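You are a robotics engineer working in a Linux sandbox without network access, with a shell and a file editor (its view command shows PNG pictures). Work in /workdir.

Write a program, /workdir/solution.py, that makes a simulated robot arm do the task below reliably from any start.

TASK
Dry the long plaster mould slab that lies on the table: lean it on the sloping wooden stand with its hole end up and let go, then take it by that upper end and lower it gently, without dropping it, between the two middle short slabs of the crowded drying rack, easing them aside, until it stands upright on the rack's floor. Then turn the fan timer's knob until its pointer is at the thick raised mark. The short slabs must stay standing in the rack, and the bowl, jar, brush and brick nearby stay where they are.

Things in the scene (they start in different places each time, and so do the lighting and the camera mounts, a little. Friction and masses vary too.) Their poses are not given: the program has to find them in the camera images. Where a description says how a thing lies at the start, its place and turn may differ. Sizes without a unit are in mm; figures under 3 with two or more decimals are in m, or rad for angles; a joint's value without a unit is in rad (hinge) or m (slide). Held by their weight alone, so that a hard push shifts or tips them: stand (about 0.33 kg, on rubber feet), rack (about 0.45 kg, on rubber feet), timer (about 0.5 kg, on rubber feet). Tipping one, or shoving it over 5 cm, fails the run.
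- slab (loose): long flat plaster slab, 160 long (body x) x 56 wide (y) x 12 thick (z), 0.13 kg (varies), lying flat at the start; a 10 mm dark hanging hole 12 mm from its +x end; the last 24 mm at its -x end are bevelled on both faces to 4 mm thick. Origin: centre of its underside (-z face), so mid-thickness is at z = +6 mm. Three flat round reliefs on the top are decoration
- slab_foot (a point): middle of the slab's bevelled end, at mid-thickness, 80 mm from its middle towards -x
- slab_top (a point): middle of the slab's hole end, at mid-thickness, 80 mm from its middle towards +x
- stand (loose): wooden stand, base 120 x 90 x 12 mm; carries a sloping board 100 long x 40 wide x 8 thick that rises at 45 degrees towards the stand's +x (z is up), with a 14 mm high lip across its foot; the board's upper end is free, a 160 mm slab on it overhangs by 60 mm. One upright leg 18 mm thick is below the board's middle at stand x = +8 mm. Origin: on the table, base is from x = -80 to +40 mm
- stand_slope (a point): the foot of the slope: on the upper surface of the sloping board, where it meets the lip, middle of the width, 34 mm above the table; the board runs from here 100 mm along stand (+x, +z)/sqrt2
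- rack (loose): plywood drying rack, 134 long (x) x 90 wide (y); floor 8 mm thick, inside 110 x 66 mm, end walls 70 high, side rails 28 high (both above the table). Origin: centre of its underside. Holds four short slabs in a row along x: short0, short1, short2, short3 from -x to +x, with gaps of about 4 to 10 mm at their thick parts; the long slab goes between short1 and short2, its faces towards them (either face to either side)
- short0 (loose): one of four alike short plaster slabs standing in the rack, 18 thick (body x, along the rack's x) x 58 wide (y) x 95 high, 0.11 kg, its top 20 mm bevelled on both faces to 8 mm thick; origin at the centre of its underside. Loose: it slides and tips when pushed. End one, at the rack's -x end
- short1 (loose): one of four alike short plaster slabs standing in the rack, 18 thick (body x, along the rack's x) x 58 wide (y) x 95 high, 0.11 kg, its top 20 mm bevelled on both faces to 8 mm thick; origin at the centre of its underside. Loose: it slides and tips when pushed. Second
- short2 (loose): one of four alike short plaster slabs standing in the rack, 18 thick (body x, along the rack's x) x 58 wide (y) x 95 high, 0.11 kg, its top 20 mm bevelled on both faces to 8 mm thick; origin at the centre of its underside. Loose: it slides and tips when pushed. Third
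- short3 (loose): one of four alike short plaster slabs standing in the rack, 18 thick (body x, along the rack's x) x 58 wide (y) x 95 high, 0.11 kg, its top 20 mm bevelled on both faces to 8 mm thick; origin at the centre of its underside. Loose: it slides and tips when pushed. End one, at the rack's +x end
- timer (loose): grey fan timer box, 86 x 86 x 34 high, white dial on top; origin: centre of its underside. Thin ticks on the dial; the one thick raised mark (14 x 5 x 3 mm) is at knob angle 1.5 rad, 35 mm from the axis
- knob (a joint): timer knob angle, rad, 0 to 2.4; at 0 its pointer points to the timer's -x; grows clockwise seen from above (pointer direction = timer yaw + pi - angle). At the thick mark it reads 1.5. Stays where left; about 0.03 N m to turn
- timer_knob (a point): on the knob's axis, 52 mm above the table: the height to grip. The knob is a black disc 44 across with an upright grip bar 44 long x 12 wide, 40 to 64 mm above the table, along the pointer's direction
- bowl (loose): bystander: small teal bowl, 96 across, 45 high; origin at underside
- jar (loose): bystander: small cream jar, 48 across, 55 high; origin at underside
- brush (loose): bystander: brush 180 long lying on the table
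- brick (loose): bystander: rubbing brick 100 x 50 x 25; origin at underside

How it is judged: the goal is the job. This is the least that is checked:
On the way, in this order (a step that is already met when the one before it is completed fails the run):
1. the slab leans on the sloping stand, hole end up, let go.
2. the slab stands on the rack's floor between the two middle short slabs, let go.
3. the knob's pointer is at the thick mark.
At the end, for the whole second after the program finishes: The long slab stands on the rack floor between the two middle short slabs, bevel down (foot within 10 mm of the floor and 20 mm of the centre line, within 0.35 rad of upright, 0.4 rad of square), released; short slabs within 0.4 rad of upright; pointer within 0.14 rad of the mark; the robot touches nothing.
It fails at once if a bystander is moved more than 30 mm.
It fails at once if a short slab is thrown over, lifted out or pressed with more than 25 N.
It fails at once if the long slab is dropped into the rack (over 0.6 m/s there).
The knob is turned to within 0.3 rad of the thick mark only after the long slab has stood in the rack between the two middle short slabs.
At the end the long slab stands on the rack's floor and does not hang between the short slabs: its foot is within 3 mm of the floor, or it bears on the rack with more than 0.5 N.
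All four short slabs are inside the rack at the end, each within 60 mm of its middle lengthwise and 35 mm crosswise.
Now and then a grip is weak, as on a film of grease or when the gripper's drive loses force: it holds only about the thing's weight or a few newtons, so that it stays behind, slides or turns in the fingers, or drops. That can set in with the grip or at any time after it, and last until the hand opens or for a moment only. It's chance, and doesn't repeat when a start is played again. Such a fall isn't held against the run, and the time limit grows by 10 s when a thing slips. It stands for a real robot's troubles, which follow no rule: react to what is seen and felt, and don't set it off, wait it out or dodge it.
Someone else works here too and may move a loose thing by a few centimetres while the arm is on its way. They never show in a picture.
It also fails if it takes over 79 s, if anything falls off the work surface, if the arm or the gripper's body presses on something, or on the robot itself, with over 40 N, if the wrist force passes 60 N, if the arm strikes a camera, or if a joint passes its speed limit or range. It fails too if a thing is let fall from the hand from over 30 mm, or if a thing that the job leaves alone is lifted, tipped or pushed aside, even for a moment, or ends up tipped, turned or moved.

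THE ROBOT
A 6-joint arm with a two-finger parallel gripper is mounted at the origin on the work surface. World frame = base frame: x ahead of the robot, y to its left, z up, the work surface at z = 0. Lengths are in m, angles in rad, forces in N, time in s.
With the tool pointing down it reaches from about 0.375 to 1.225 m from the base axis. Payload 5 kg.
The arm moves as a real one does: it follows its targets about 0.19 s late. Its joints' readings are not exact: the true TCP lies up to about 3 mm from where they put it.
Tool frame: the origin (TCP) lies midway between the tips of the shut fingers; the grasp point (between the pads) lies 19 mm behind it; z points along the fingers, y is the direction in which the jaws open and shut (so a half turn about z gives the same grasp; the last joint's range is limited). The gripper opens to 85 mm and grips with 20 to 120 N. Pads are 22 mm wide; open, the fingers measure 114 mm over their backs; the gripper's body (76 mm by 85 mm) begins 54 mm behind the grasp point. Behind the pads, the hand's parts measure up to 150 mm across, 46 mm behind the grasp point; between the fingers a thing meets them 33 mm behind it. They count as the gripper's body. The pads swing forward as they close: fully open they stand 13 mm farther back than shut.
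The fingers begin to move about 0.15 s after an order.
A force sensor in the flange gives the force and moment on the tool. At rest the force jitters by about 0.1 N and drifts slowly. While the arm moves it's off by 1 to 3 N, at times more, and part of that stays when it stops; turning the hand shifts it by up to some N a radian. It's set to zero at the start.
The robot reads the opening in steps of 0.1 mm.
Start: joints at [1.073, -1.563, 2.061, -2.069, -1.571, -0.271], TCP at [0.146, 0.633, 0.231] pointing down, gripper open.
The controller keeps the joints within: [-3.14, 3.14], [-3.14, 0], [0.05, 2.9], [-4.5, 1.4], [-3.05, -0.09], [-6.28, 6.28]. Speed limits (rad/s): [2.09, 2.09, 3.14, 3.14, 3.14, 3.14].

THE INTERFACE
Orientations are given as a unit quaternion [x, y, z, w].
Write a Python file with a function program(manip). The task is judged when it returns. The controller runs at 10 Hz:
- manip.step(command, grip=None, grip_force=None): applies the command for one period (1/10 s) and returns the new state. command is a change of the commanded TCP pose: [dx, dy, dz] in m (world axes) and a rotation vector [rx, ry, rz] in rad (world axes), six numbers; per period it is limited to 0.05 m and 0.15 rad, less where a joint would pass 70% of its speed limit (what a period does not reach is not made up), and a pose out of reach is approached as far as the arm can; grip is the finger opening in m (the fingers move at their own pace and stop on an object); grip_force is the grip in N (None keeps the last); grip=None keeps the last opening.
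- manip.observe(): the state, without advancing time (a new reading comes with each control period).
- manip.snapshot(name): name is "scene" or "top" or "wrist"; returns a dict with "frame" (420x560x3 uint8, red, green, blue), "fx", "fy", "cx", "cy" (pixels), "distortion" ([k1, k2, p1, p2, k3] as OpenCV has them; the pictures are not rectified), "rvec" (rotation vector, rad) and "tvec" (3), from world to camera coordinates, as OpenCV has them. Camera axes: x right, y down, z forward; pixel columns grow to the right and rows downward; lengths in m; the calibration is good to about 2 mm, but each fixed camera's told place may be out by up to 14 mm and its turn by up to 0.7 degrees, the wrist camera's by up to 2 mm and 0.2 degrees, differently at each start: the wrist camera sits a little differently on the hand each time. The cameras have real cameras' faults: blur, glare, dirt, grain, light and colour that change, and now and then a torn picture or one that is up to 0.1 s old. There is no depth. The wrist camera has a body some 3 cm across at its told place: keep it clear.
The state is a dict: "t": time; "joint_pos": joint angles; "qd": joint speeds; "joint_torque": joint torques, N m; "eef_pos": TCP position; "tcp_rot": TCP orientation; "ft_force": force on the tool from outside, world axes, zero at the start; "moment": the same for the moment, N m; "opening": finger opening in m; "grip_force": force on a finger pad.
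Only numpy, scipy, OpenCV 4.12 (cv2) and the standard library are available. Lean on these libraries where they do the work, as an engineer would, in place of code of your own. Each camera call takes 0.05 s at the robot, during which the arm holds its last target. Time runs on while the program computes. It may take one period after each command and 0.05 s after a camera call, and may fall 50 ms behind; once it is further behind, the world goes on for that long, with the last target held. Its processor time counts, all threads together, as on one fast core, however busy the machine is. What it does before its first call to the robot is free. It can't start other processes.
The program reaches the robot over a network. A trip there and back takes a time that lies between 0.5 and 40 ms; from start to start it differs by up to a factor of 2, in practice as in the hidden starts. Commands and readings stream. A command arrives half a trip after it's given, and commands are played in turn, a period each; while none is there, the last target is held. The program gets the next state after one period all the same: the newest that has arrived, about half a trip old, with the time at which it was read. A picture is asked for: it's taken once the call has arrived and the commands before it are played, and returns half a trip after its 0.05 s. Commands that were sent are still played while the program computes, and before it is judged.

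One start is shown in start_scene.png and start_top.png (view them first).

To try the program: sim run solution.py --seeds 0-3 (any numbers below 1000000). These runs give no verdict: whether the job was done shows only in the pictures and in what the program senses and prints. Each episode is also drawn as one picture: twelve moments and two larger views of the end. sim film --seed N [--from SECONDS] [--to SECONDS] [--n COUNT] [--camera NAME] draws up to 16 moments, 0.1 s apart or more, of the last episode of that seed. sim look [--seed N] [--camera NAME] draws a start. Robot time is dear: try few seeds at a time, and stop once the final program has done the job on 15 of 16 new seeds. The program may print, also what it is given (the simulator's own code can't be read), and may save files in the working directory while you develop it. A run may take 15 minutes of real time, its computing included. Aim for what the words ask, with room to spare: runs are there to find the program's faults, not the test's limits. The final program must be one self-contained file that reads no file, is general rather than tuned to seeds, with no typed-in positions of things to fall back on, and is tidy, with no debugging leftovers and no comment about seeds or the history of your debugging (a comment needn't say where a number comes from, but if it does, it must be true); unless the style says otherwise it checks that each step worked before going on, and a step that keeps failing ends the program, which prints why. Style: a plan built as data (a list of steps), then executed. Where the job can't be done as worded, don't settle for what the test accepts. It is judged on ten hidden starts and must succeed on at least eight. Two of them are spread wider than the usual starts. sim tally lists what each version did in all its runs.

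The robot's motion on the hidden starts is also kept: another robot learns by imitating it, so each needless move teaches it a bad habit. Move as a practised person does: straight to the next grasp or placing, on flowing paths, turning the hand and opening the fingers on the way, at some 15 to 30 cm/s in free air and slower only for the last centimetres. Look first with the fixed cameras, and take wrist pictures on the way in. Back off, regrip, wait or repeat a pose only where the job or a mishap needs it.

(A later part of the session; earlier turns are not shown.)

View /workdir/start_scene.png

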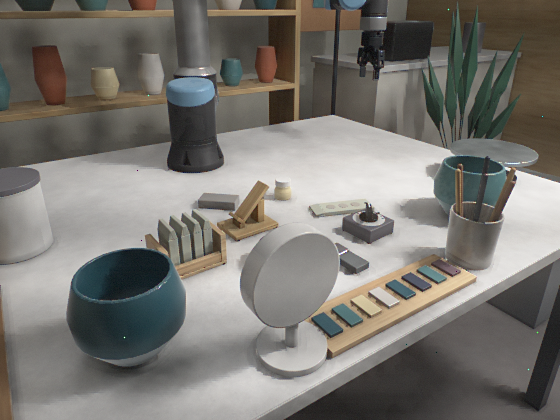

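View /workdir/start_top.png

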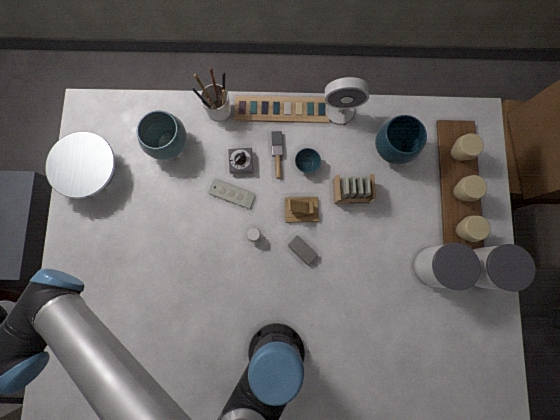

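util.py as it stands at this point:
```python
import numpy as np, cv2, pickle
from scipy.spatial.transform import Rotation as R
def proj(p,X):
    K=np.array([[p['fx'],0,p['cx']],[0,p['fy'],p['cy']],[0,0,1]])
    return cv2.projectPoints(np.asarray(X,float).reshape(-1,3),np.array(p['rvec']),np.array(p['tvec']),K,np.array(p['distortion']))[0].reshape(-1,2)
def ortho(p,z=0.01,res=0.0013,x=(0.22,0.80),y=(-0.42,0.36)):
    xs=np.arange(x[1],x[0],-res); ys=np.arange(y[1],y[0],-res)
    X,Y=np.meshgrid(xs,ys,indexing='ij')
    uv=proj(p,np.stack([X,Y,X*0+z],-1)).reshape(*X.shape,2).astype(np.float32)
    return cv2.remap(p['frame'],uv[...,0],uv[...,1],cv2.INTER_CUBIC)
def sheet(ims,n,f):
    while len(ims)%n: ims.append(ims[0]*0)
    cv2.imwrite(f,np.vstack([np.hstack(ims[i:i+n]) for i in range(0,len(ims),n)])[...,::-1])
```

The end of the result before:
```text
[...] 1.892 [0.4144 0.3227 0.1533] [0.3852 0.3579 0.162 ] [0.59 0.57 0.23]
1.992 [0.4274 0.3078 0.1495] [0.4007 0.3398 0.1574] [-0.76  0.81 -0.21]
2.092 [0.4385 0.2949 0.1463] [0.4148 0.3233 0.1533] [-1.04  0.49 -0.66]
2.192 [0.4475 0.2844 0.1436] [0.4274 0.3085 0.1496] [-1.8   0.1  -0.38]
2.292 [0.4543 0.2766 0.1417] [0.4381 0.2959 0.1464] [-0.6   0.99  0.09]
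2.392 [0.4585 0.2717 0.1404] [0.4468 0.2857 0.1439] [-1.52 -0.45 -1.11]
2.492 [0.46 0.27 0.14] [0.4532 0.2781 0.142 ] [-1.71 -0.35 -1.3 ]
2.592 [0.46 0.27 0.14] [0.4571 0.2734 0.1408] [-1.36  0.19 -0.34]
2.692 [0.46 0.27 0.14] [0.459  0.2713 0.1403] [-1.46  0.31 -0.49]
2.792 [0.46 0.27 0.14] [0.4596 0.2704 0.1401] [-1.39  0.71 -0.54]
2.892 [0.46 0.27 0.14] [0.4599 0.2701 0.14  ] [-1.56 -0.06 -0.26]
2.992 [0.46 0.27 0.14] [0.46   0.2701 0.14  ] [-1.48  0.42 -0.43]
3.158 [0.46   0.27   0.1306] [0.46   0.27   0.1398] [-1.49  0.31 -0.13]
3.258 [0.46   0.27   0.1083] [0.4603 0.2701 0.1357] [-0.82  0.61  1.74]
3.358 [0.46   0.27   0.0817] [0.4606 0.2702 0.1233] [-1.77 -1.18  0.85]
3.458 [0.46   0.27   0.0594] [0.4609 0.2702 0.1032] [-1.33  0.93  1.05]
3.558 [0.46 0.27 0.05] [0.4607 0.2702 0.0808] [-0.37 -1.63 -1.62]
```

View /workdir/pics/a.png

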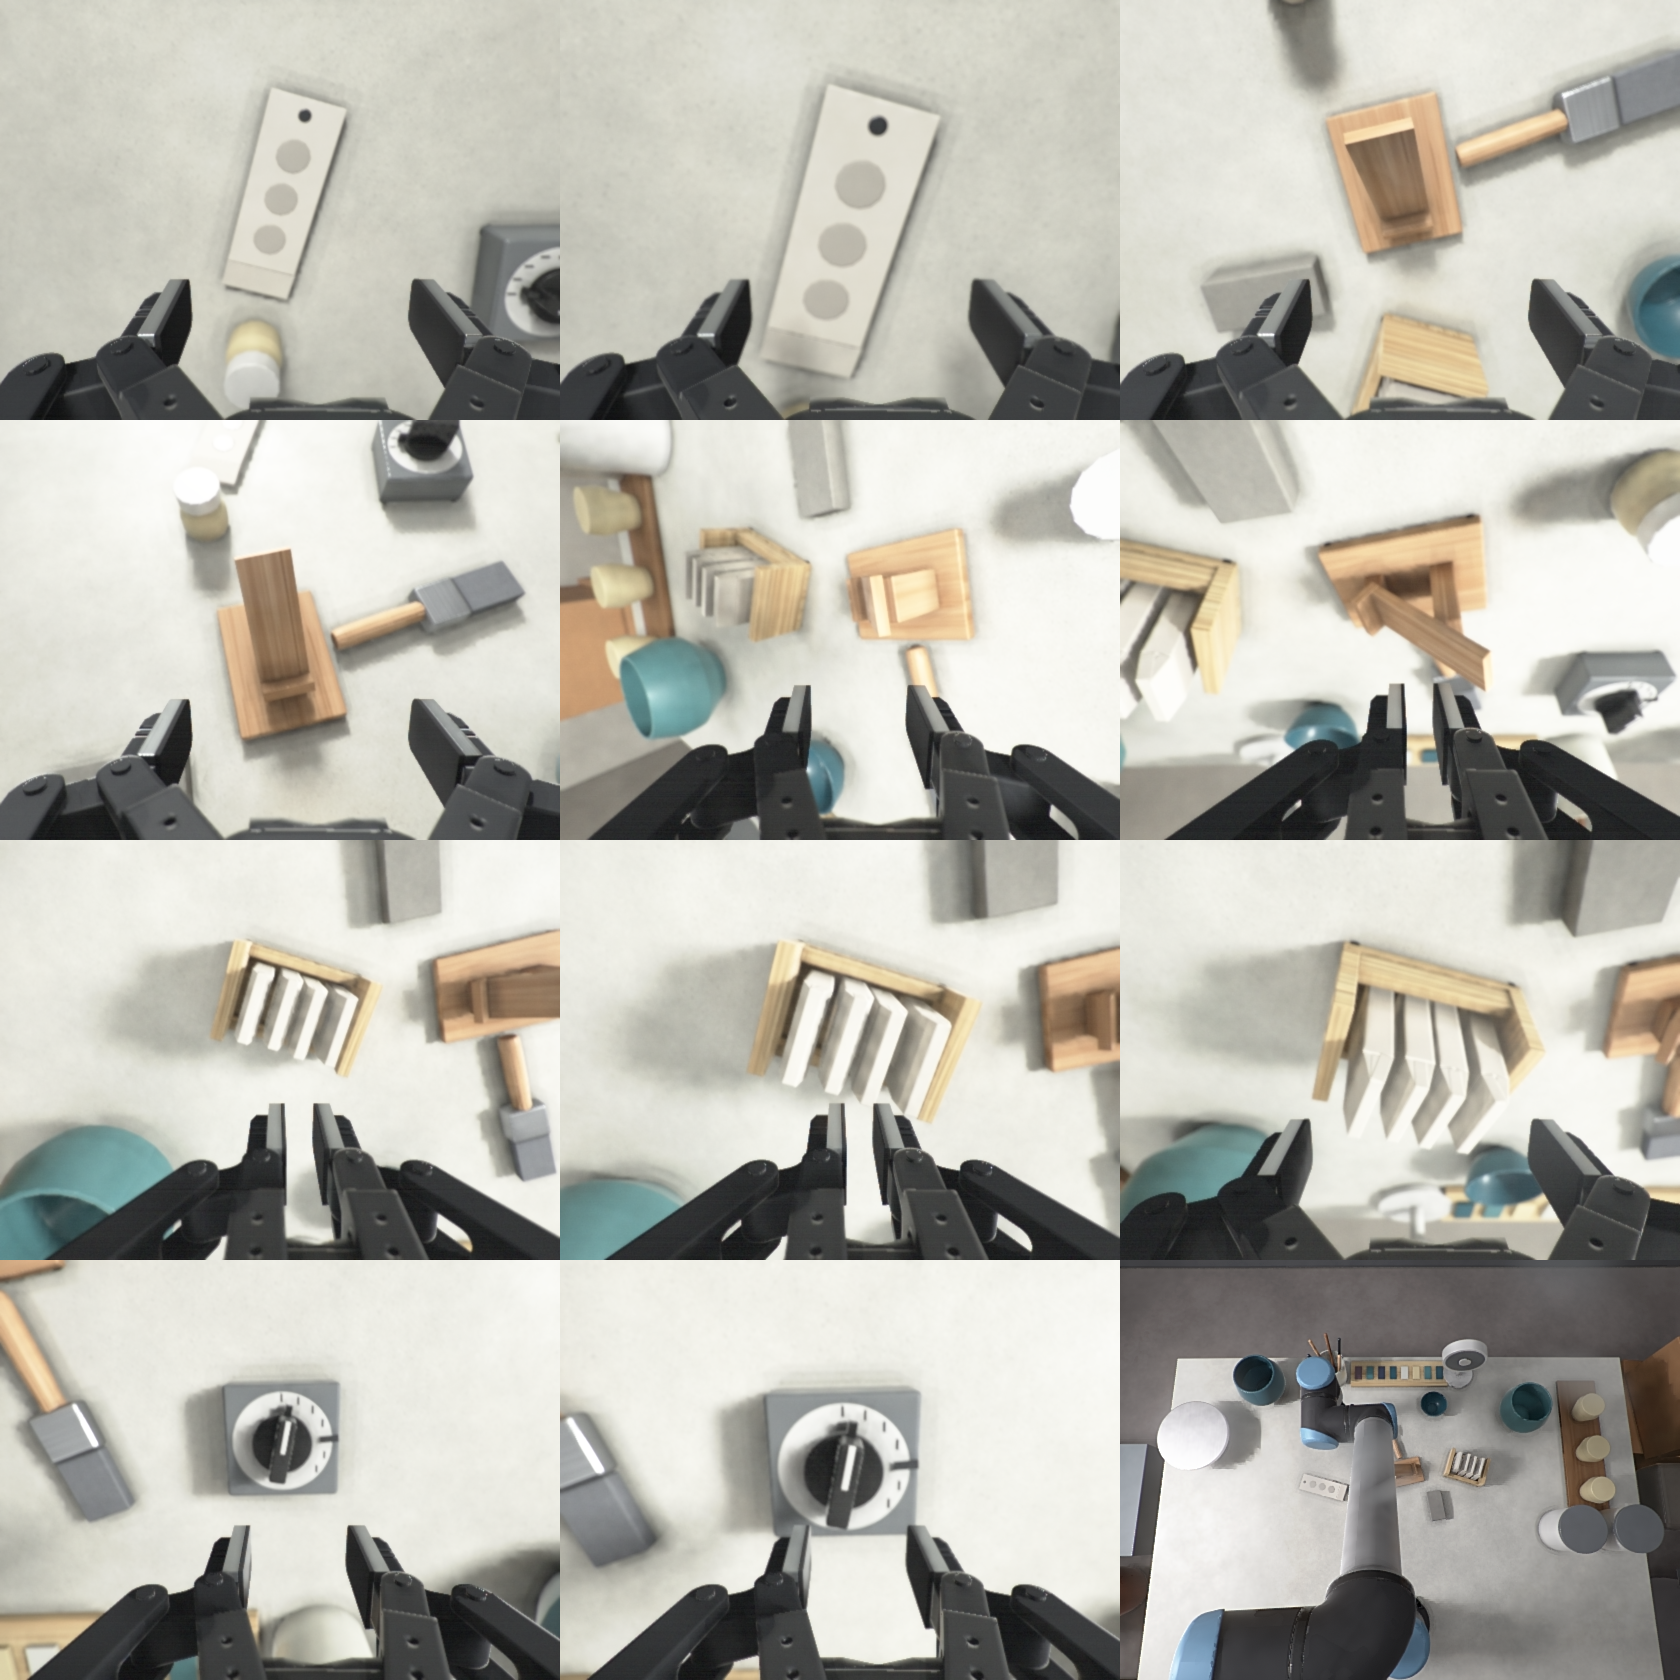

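```bash
cd /workdir && python3 -c "
from util import *
o,l=pickle.load(open('d/close.pkl','rb'))
def c(i,x,y): return cv2.resize(o[i][1]['frame'][y-110:y+110,x-125:x+125],None,fx=2.6,fy=2.6,interpolation=cv2.INTER_CUBIC)
sheet([c(2,275,175),c(3,280,225),c(4,340,165),c(5,290,175),c(7,305,195),c(8,305,205),c(10,285,200),c(4,190,170),c(6,295,170)],3,'pics/a.png')"
```

View /workdir/pics/a.png

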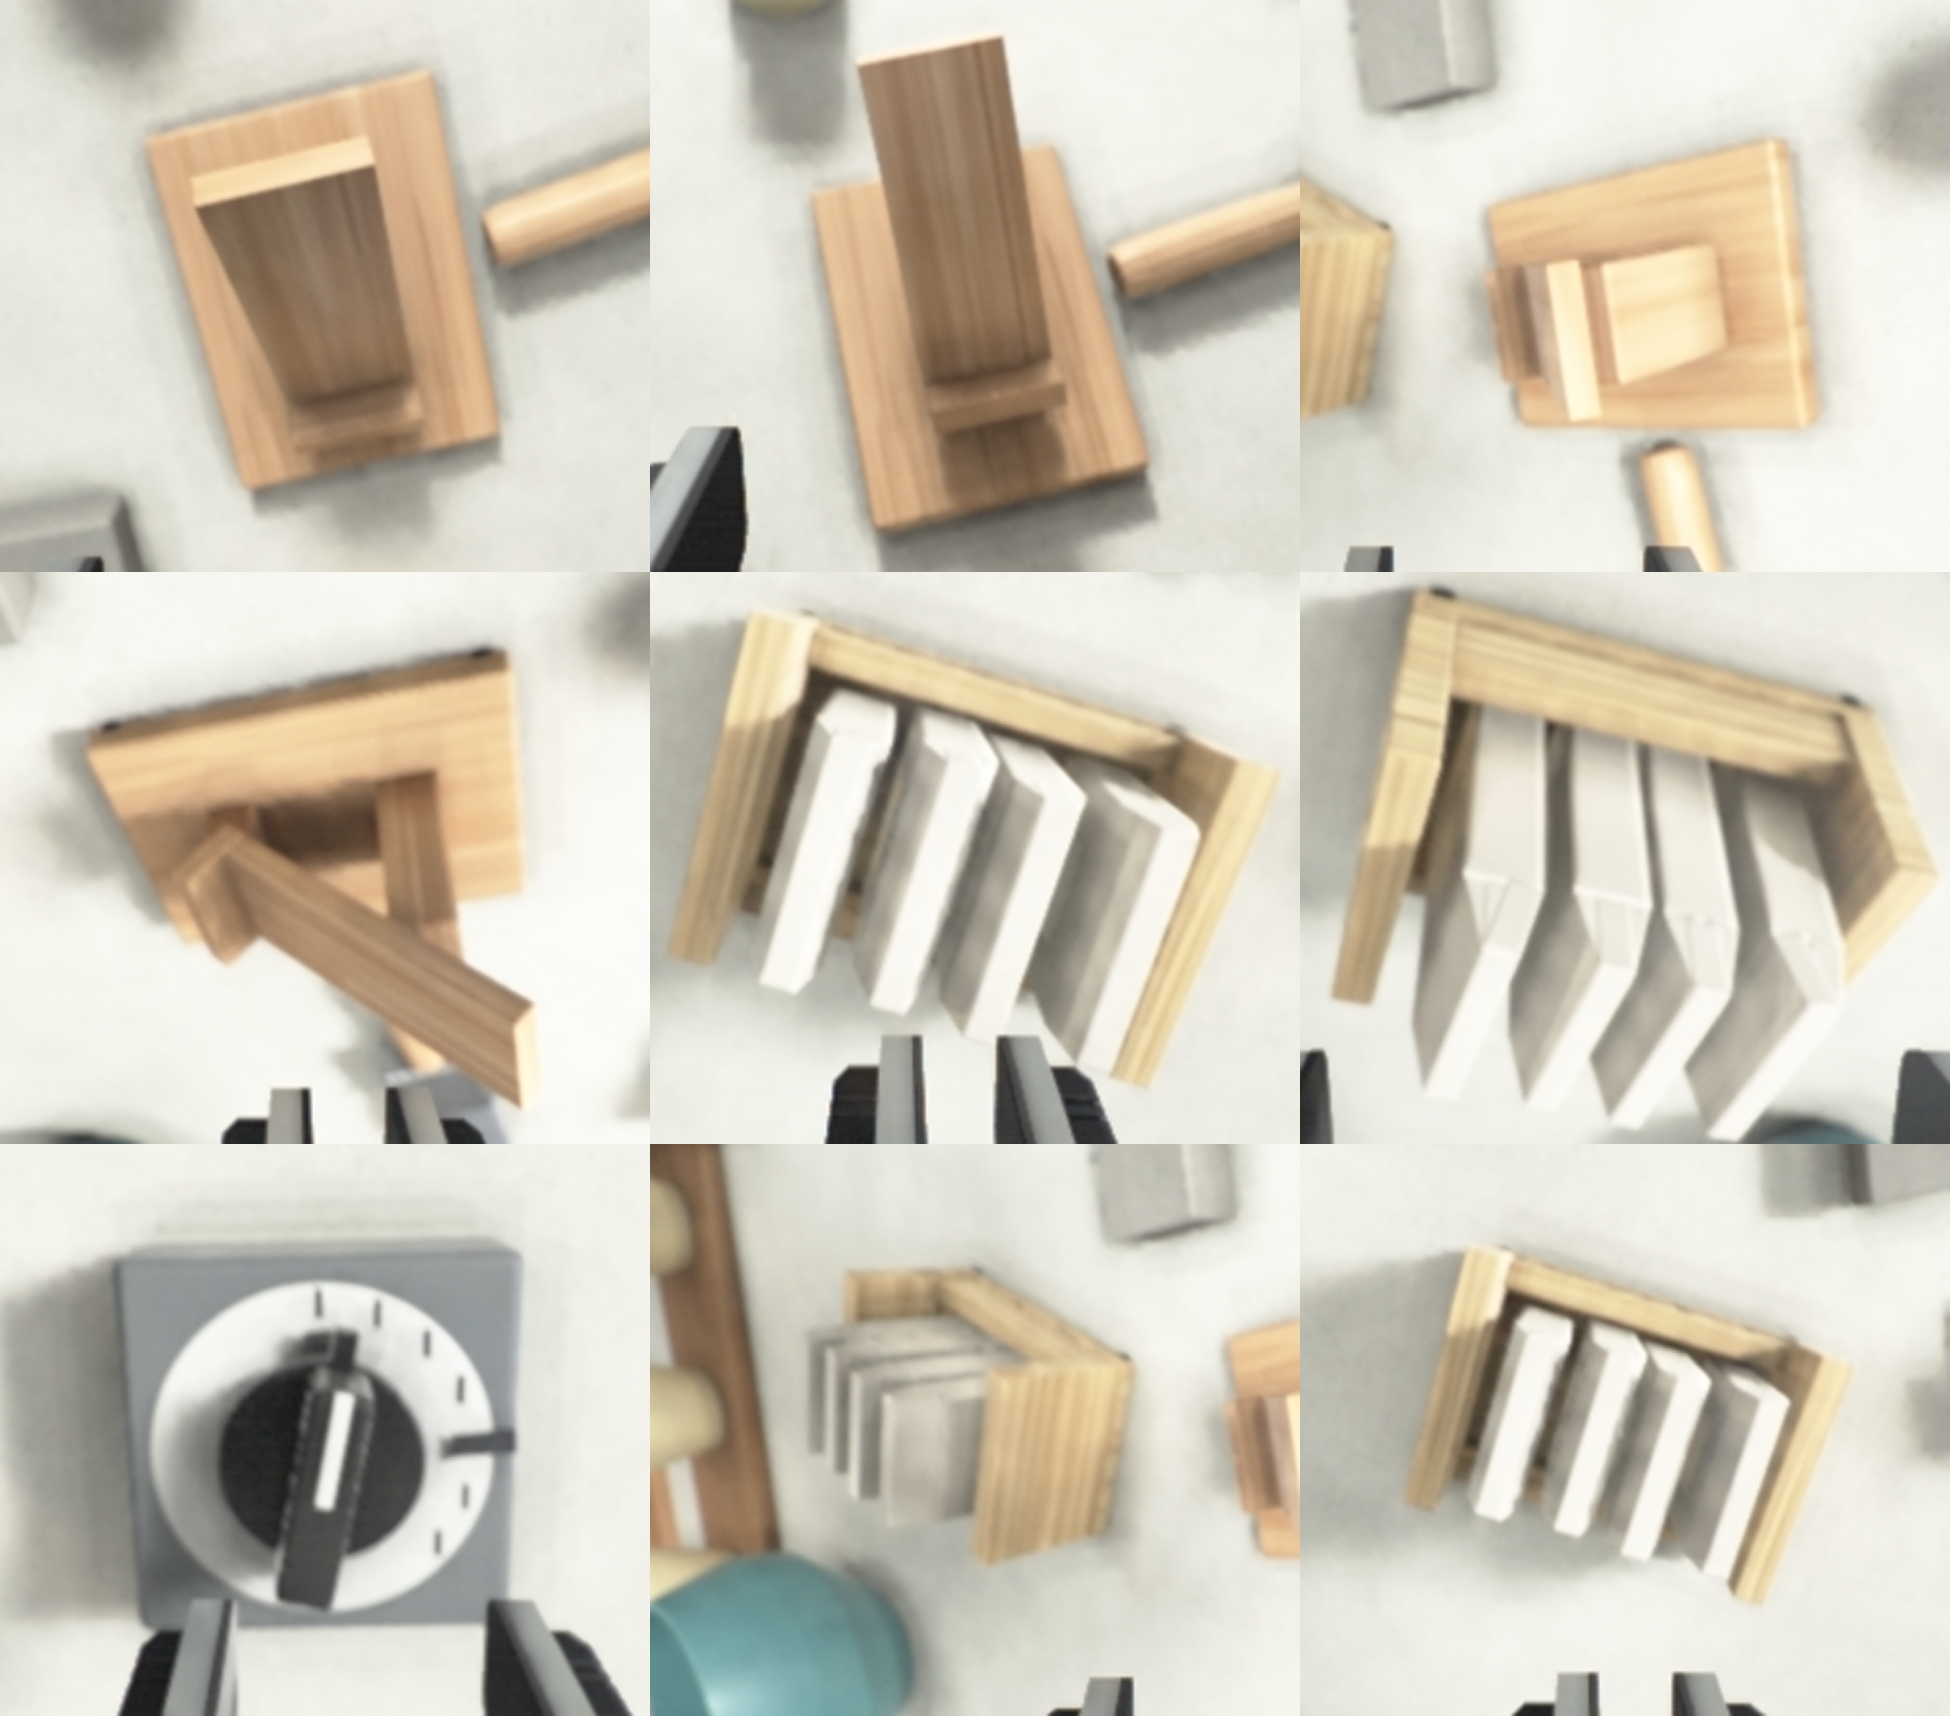

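```bash
cd /workdir && cat > vision.py <<'E'
"""Lean the long slab on the stand, stand it in the drying rack, then set the fan timer.

Things are found by fitting edge models to the pictures: first to the fixed cameras', then to wrist
pictures taken on the way in. Poses are 4x4 matrices in the world frame; lengths are in m.
"""
from collections import deque, namedtuple
from itertools import product

import cv2
import numpy as np
from scipy.spatial.transform import Rotation

cv2.setNumThreads(1)

MM = 1e-3
X, Y, Z, RX, RY, RZ = range(6)
PLANAR = (X, Y, RZ)


# ---------------------------------------------------------------------------------------- poses

def shift(x=0.0, y=0.0, z=0.0):
    pose = np.eye(4)
    pose[:3, 3] = x, y, z
    return pose


def turn(x=0.0, y=0.0, z=0.0):
    pose = np.eye(4)
    pose[:3, :3] = cv2.Rodrigues(np.array([x, y, z], float))[0]
    return pose


def twist(six):
    return shift(*six[:3]) @ turn(*six[3:])


def inv(pose):
    return np.linalg.inv(pose)


def apply(pose, points):
    return points @ pose[:3, :3].T + pose[:3, 3]


def difference(start, end):
    """Translation and rotation vector, in world axes, that lead from one pose to another."""
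    rotation = Rotation.from_matrix(end[:3, :3] @ start[:3, :3].T)
    return np.r_[end[:3, 3] - start[:3, 3], rotation.as_rotvec()]


def moved(pose, six):
    """A pose after a translation and a rotation about its own origin, both in world axes."""
    result = turn(*six[3:]) @ pose
    result[:3, 3] = pose[:3, 3] + six[:3]
    return result


def distance(a, b):
    return np.linalg.norm(a[:3, 3] - b[:3, 3])


def angle(a, b):
    return np.linalg.norm(difference(a, b)[3:])


def yaw(pose):
    return np.arctan2(pose[1, 0], pose[0, 0])


def wrap(a):
    return (a + np.pi) % (2 * np.pi) - np.pi


def grid(**axes):
    """All combinations of offsets along x, y, z and turns rx, ry, rz, as a stack of poses."""
    values = [axes.get(name, [0.0]) for name in ("x", "y", "z", "rx", "ry", "rz")]
    six = np.stack(np.meshgrid(*values), -1).reshape(-1, 6)
    poses = np.tile(np.eye(4), (len(six), 1, 1))
    poses[:, :3, :3] = Rotation.from_rotvec(six[:, 3:]).as_matrix()
    poses[:, :3, 3] = six[:, :3]
    return poses


def span(reach, step):
    count = int(round(reach / step))
    return np.arange(-count, count + 1) * step


# --------------------------------------------------------------------------------------- models

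class Model:
    """A rigid thing as convex solids, which hide what is behind them, and points on its edges.

    Dimensions are given in mm. A point on a painted outline also knows which side is the darker.
    """
    MAX_FACES = 8

    def __init__(self, wooden=False, spacing=5.0):
        self.wooden = wooden
        self.spacing = spacing
        self.solids = np.zeros((0, self.MAX_FACES, 4))
        self.points, self.tangents, self.darker = np.zeros((3, 0, 3))

    def _add(self, points, tangents, darker):
        self.points = np.vstack([self.points, points * MM])
        self.tangents = np.vstack([self.tangents, np.broadcast_to(tangents, points.shape)])
        self.darker = np.vstack([self.darker, np.broadcast_to(darker, points.shape)])
        return self

    def line(self, a, b, darker=(0, 0, 0), spacing=None):
        a, b = np.array([a, b], float)
        length = np.linalg.norm(b - a)
        count = max(1, round(length / (spacing or self.spacing)))
        share = (np.arange(count)[:, None] + 0.5) / count
        return self._add(a + share * (b - a), (b - a) / length, darker)

    def ring(self, centre, radius, count, dark_inside=True):
        a = np.linspace(0, 2 * np.pi, count, endpoint=False)
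        out = np.c_[np.cos(a), np.sin(a), 0 * a]
        return self._add(centre + radius * out, np.cross((0, 0, 1), out),
                         -out if dark_inside else out)

    def patch(self, x, y, z, bearing=0.0, dark_inside=True, spacing=None):
        """A level rectangle's outline, turned by `bearing` about the z axis."""
        corners = apply(turn(z=bearing), np.array(
            [(x[0], y[0], z), (x[1], y[0], z), (x[1], y[1], z), (x[0], y[1], z)], float))
        for a, b in zip(corners, np.roll(corners, -1, 0)):
            inward = np.cross((0, 0, 1), b - a) / np.linalg.norm(b - a)
            self.line(a, b, inward if dark_inside else -inward, spacing)
        return self

    def prism(self, profile, y, edges=True):
        """A convex (x, z) polygon, listed anticlockwise, extruded over a range of y."""
        profile = np.array(profile, float)
        faces = [(0, -1, 0, y[0] * MM), (0, 1, 0, -y[1] * MM)]
        for a, b in zip(profile, np.roll(profile, -1, 0)):
            out = np.array([b[1] - a[1], a[0] - b[0]]) / np.linalg.norm(b - a)
            faces.append((out[0], 0, out[1], -out @ a * MM))
            if edges:
                self.line((a[0], y[0], a[1]), (a[0], y[1], a[1]))
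                for side in y:
                    self.line((a[0], side, a[1]), (b[0], side, b[1]))
        faces += faces[:1] * (self.MAX_FACES - len(faces))
        self.solids = np.concatenate([self.solids, [faces]])
        return self

    def box(self, x, y, z, edges=True):
        return self.prism([(x[0], z[0]), (x[1], z[0]), (x[1], z[1]), (x[0], z[1])], y, edges)


SLOPE_FOOT = (-50.0, 34.0)      # stand (x, z) of the corner between board and lip, mm
MARK_ANGLE = 1.5


def slab_model(reliefs):
    """The long slab, with its origin in the middle, at mid-thickness."""
    model = Model(spacing=6).prism(
        [(-80, -2), (-56, -6), (80, -6), (80, 6), (-56, 6), (-80, 2)], (-28, 28))
    model.ring((68, 0, 6.3), 5, 16)
    for x in reliefs:
        model.ring((x, 0, 6.6), 13, 14)
    return model


def stand_model():
    def on_slope(along, above):
        return [np.add(SLOPE_FOOT, np.array([along[i] - above[j], along[i] + above[j]]) / 2 ** 0.5)
                for i, j in ((0, 0), (1, 0), (1, 1), (0, 1))]

    model = Model(wooden=True).box((-80, 40), (-45, 45), (0, 12))
    model.prism(on_slope((0, 100), (-8, 0)), (-20, 20))
    model.prism(on_slope((-6, 0), (-8, 14)), (-22, 22))
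    return model.box((-1, 17), (-18, 18), (12, 76))


def rack_model():
    model = Model(wooden=True, spacing=6).box((-55, 55), (-33, 33), (0, 8), edges=False)
    for x in ((-67, -55), (55, 67)):
        model.box(x, (-45, 45), (0, 70))
    for y in ((-45, -33), (33, 45)):
        model.box((-55, 55), y, (0, 28))
    return model


def timer_model():
    model = Model().box((-43, 43), (-43, 43), (0, 34))
    model.ring((0, 0, 35), 38, 40, dark_inside=False)
    model.ring((0, 0, 40), 22, 24)
    return model.patch((28, 42), (-2.5, 2.5), 38, np.pi - MARK_ANGLE, spacing=2)


def knob_model():
    """The grip bar with its white line and pointer, which point along +x."""
    model = Model(spacing=4).box((-22, 22), (-6, 6), (40, 64))
    model.patch((-2, 20), (-1.7, 1.7), 64.5, dark_inside=False, spacing=1.5)
    return model.patch((22, 30), (-2.5, 2.5), 40, spacing=2)


def hand_model(opening):
    """What of the gripper gets in the wrist camera's way, in the tool frame."""
    half, tips = opening / MM / 2, 1 - pad_setback(opening) / MM
    model = Model().box((-39, 39), (-45, 45), (-140, -72), edges=False)
    for side in (-1, 1):
        model.box((-13, 13), sorted((side * (half - 1), side * (half + 16))), (-60, tips), False)
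        model.box((-21, 21), sorted((side * (half - 12), side * 75)), (-100, tips - 42), False)
    return model


def pad_setback(opening):
    """How far the finger tips stand behind the TCP at an opening."""
    return 13 * MM * (opening / (85 * MM)) ** 2.5


SLAB = slab_model(reliefs=(-34, 1, 36))
SLAB_BACK = slab_model(reliefs=())
STAND = stand_model()
RACK = rack_model()
SHORT = Model().prism([(-9, 0), (9, 0), (9, 75), (4, 95), (-4, 95), (-9, 75)], (-29, 29))
TIMER = timer_model()
KNOB = knob_model()


# --------------------------------------------------------------------------------------- vision

class Picture:
    """An undistorted picture as two channels, log brightness and woodenness, with its camera."""
    _maps = {}

    def __init__(self, shot):
        self.matrix = np.array([[shot["fx"], 0, shot["cx"]], [0, shot["fy"], shot["cy"]], [0, 0, 1]])
        self.size = shot["frame"].shape[1::-1]
        key = self.matrix.tobytes()
        if key not in self._maps:
            self._maps[key] = cv2.initUndistortRectifyMap(
                self.matrix, np.asarray(shot["distortion"], float), None, self.matrix, self.size,
                cv2.CV_32FC1)
        frame = cv2.remap(shot["frame"], *self._maps[key], cv2.INTER_LINEAR,
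                          borderMode=cv2.BORDER_REPLICATE)
        red, green, blue = cv2.split(frame.astype(np.float32))
        total = red + green + blue + 60
        self.channels = cv2.merge([cv2.log(total), (red - blue) / total])
        to_camera = shift(*np.ravel(shot["tvec"])) @ turn(*np.ravel(shot["rvec"]))
        self.projection = self.matrix @ to_camera[:3]
        self.centre = inv(to_camera)[:3, 3]
        self._gradients = {}

    def project(self, points):
        h = points @ self.projection[:, :3].T + self.projection[:, 3]
        return h[:, :2] / np.maximum(h[:, 2:], 1e-3)

    def rays(self, pixels):
        return np.c_[pixels, np.ones(len(pixels))] @ np.linalg.inv(self.projection[:, :3]).T

    def pixel_size(self, pose):
        return np.linalg.norm(pose[:3, 3] - self.centre) / self.matrix[0, 0]

    def gradients(self, u, v, blur):
        """Both channels' gradients at pixels, scaled so that 1 is a faint but real edge."""
        if blur not in self._gradients:
            smooth = cv2.GaussianBlur(self.channels, (0, 0), blur)
            image = cv2.merge([cv2.Sobel(smooth, -1, *order, scale=1 / 8) for order in ((1, 0), (0, 1))])
            grain = np.median(np.abs(image[::7, ::7]).reshape(-1, 2), axis=0)
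            faint = np.maximum(4 * grain, np.array([0.008, 0.005]) / blur)
            self._gradients[blur] = cv2.multiply(image, tuple(np.tile(1 / faint, 2).tolist()))
        return cv2.split(cv2.remap(self._gradients[blur], u.astype(np.float32, copy=False),
                                   v.astype(np.float32, copy=False), cv2.INTER_LINEAR))


def first_hits(origin, rays, scene, shrink=0.0):
    """Per ray: how many ray lengths away it meets the scene, and whether it meets wood there."""
    faces = np.concatenate([model.solids @ inv(pose) for model, pose in scene]).astype(np.float32)
    wooden = np.concatenate([[model.wooden] * len(model.solids) for model, _ in scene])
    outside = (faces[..., :3] @ origin + faces[..., 3] + shrink).astype(np.float32)
    closing = faces[..., :3] @ rays.T.astype(np.float32) + np.float32(1e-12)
    crossing = -outside[..., None] / closing
    enter = np.where(closing < 0, crossing, 0).max(1)
    leave = np.where(closing > 0, crossing, np.inf).min(1)
    depth = np.where(enter < leave, enter, np.inf)
    nearest = depth.min(0)
    return nearest, wooden[depth.argmin(0)] & np.isfinite(nearest)


class Outline:
    """The edge points of a posed model that a picture should show, and what to expect there."""

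    def __init__(self, picture, model, pose, others=(), every=1):
        self.picture = picture
        scene = [(model, pose), *others]
        world = apply(pose, model.points[::every])
        pixels = picture.project(world)
        seen = np.all((pixels > 4) & (pixels < np.subtract(picture.size, 5)), axis=1)
        seen &= first_hits(picture.centre, world - picture.centre, scene, 0.3 * MM)[0] > 1
        self.points, tangents, darker = (
            a[::every][seen] for a in (model.points, model.tangents, model.darker))
        pixels = pixels[seen]

        def in_picture(directions):
            return picture.project(apply(pose, self.points + MM * directions)) - pixels

        along = in_picture(tangents)
        self.normals = along[:, ::-1] * (1, -1) / (np.linalg.norm(along, axis=1)[:, None] + 1e-9)
        self.brighter = -np.sign((in_picture(darker) * self.normals).sum(1)).astype(np.float32)
        self.woodier = np.zeros(len(pixels), np.float32)
        if any(m.wooden for m, _ in scene):
            for side in (-1, 1):
                rays = picture.rays(pixels + 1.5 * side * self.normals)
                self.woodier += side * first_hits(picture.centre, rays, scene)[1]
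        self.weights = np.where(model.wooden & (self.woodier == 0), 0.4, 1.0)
        self.weights[self.brighter != 0] = 1.5

    def _edges(self, u, v, blur):
        """How strongly the expected edge shows at pixels: as a slope, and as a match up to 1."""
        light_u, wood_u, light_v, wood_v = self.picture.gradients(u, v, blur)
        nu, nv = self.normals.T.astype(np.float32)
        light, wood = light_u * nu + light_v * nv, wood_u * nu + wood_v * nv
        light_sq, wood_sq = light_u ** 2 + light_v ** 2, wood_u ** 2 + wood_v ** 2
        use_light = (self.woodier == 0).astype(np.float32)
        use_wood = (self.brighter == 0).astype(np.float32)
        either = use_light * use_wood
        slope = (either * np.sqrt(light ** 2 + wood ** 2) + light * self.brighter
                 + wood * self.woodier * use_wood)
        use_light = np.maximum(use_light, 1 - use_wood)
        return slope, slope * np.abs(slope) / (1 + use_light * light_sq + use_wood * wood_sq)

    def scores(self, poses, blur):
        """The mean edge match for each pose of a stack."""
        if len(self.points) < 10:
            return np.zeros(len(poses))
        matrices = (self.picture.projection @ poses).astype(np.float32)
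        h = matrices @ np.c_[self.points, np.ones(len(self.points))].T.astype(np.float32)
        match = self._edges(h[:, 0] / h[:, 2], h[:, 1] / h[:, 2], blur)[1]
        return (match * self.weights.astype(np.float32)).sum(1) / self.weights.sum()

    def refine(self, pose, free):
        """Slide the pose onto the nearest edges by robust least squares along its `free` axes."""
        if len(self.points) < 10:
            return pose
        probes = np.arange(-6, 6.1, 0.5)[:, None]
        column = np.arange(len(self.points))
        units = np.array([MM] * 3 + [0.015] * 3)
        for width in (3.0, 2.0, 1.3, 1.0):
            pixels = self.picture.project(apply(pose, self.points))
            slope, match = self._edges(*(pixels + probes[..., None] * self.normals).transpose(2, 0, 1), SHARP)
            peak = (slope[1:-1] >= slope[:-2]) & (slope[1:-1] > slope[2:])
            merit = peak * np.maximum(match[1:-1], 0) * np.sqrt(np.abs(slope[1:-1])) ** 0.5
            nearness = np.exp(-0.25 * (probes[1:-1, 0] / width) ** 2)
            best = (merit * nearness[:, None]).argmax(0)
            before, at, after = (slope[best + k, column] for k in range(3))
            offset = probes[best + 1, 0] + np.clip(
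                0.25 * (after - before) / np.maximum(2 * at - before - after, 1e-6), -0.5, 0.5)
            weight = self.weights * peak[best, column] * np.maximum(match[best + 1, column], 0)
            jacobian = np.stack([
                ((self.picture.project(apply(pose @ twist(np.eye(6)[axis] * units), self.points))
                  - pixels) * self.normals).sum(1) for axis in free], 1)
            delta = np.zeros(len(free))
            for _ in range(3):
                w = weight / (1 + ((offset - jacobian @ delta) / (0.6 * width)) ** 2)
                delta = np.linalg.solve(jacobian.T * w @ jacobian + 0.2 * np.eye(len(free)),
                                        jacobian.T * w @ offset)
            six = np.zeros(6)
            six[list(free)] = delta
            pose = pose @ twist(six * units)
        return pose


SHARP = 1.0
Fit = namedtuple("Fit", "score pose count")


def fit(picture, model, pose, free=PLANAR, others=()):
    """The nearest pose that matches the picture's edges."""
    outline = Outline(picture, model, pose, others)
    pose = outline.refine(pose, free)
    return Fit(outline.scores(pose[None], SHARP)[0], pose, len(outline.points))
E
cat > dbg.py <<'E'
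from util import *
def undist(p):
    K=np.array([[p['fx'],0,p['cx']],[0,p['fy'],p['cy']],[0,0,1]])
    return cv2.undistort(p['frame'],K,np.array(p['distortion']))
def tool(s):
    T=np.eye(4); T[:3,:3]=R.from_quat(s['tcp_rot']).as_matrix(); T[:3,3]=s['eef_pos']; return T
def overlay(V,p,items,others=(),zoom=2.5,size=(250,220),centre=None,txt=''):
    pic=V.Picture(p); im=undist(p); pts=[]
    for i,(m,T) in enumerate(items):
        o=V.Outline(pic,m,T,list(items[:i])+list(items[i+1:])+list(others))
        uv=pic.project(V.apply(T,o.points))
        pts+=[(a,(255,0,0) if w else (0,80,255) if b else (0,200,0)) for a,w,b in zip(uv,o.woodier,o.brighter)]
    c=centre if centre is not None else (np.mean([a for a,_ in pts],0) if pts else np.array([280,210]))
    o=np.array(c)-np.array(size)/2
    im=cv2.warpAffine(im,np.array([[zoom,0,-o[0]*zoom],[0,zoom,-o[1]*zoom]]),(int(size[0]*zoom),int(size[1]*zoom)),flags=cv2.INTER_CUBIC)
    for a,col in pts: cv2.circle(im,tuple(((a-o)*zoom*16).astype(int).tolist()),20,col,-1,cv2.LINE_AA,4)
    cv2.putText(im,txt,(3,16),0,0.55,(255,0,255),2)
    return im
E
cat > t1.py <<'E'
from dbg import *
import vision as V, time
from vision import *
o,l=pickle.load(open('d/close.pkl','rb'))
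def go(i,m,T,others=[]):
    p,s=o[i][1:]; pic=Picture(p); oth=[(hand_model(s['opening']),tool(s))]
    t=time.time()
    G=T@grid(x=span(.024,.003),y=span(.024,.003),rz=span(.16,.04))
    T=G[Outline(pic,m,T,oth+others).scores(G,2.0).argmax()]; t1=time.time()
    for k in range(2): f=fit(pic,m,T,others=oth+others); T=f.pose
    print(i,round(f.score,2),T[:3,3].round(4),round(yaw(T),3),f.count,t1-t,time.time()-t1)
    return overlay(V,p,[(m,T)]+others,oth,size=(250,290) if 0 else (250,250)),T
ims=[]
for i in (0,1): ims.append(go(i,SLAB,shift(.462,.269,.006)@turn(z=1.3))[0])
for i in (2,3,4,5): ims.append(go(i,STAND,shift(.518,0)@turn(z=1.78))[0])
T=shift(.52,-.238)@turn(z=1.25)
for i in (6,7,8):
    for k in range(2): im,T=go(i,RACK,T,[(SHORT,T@shift(x,0,.008)) for x in (-.038,-.0125,.0125,.038)])
    ims.append(im)
for i in (9,10): im,T=go(i,TIMER,shift(.67,.208)); ims.append(im)
ims.append(overlay(V,o[10][1],[(KNOB,T@turn(z=np.pi-.17))],size=(250,250)))
sheet(ims,3,'pics/a.png')
E
python3 t1.py
```

View /workdir/pics/a.png

```text
0 0.92 [0.4539 0.2666 0.006 ] 1.305 160 0.0356898307800293 0.01007390022277832
1 0.88 [0.4536 0.2658 0.006 ] 1.306 97 0.020087242126464844 0.010097265243530273
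2 0.86 [ 0.5014 -0.0013  0.    ] 1.801 230 0.039069414138793945 0.011779069900512695
3 0.84 [ 0.5015 -0.0007  0.    ] 1.794 152 0.025482892990112305 0.010781526565551758
4 0.7 [0.5002 0.0079 0.    ] 1.804 280 0.04313802719116211 0.010451078414916992
5 0.7 [0.5043 0.0011 0.    ] 1.804 268 0.03304266929626465 0.010489702224731445
6 0.76 [ 0.5175 -0.2309  0.    ] 1.279 211 0.030179500579833984 0.011046409606933594
6 0.82 [ 0.5174 -0.231   0.    ] 1.277 222 0.028792619705200195 0.010755062103271484
7 0.81 [ 0.517  -0.2308  0.    ] 1.278 207 0.029821395874023438 0.011794090270996094
7 0.81 [ 0.517  -0.2308  0.    ] 1.278 207 0.028430461883544922 0.011782646179199219
8 0.81 [ 0.5173 -0.231   0.    ] 1.288 198 0.026137351989746094 0.010512590408325195
8 0.8 [ 0.5173 -0.231   0.    ] 1.288 201 0.026339292526245117 0.010013341903686523
9 0.9 [0.6603 0.2031 0.    ] 0.032 181 0.024868488311767578 0.00991964340209961
10 0.89 [0.66   0.2032 0.    ] 0.031 154 0.01985311508178711 0.008866071701049805
```

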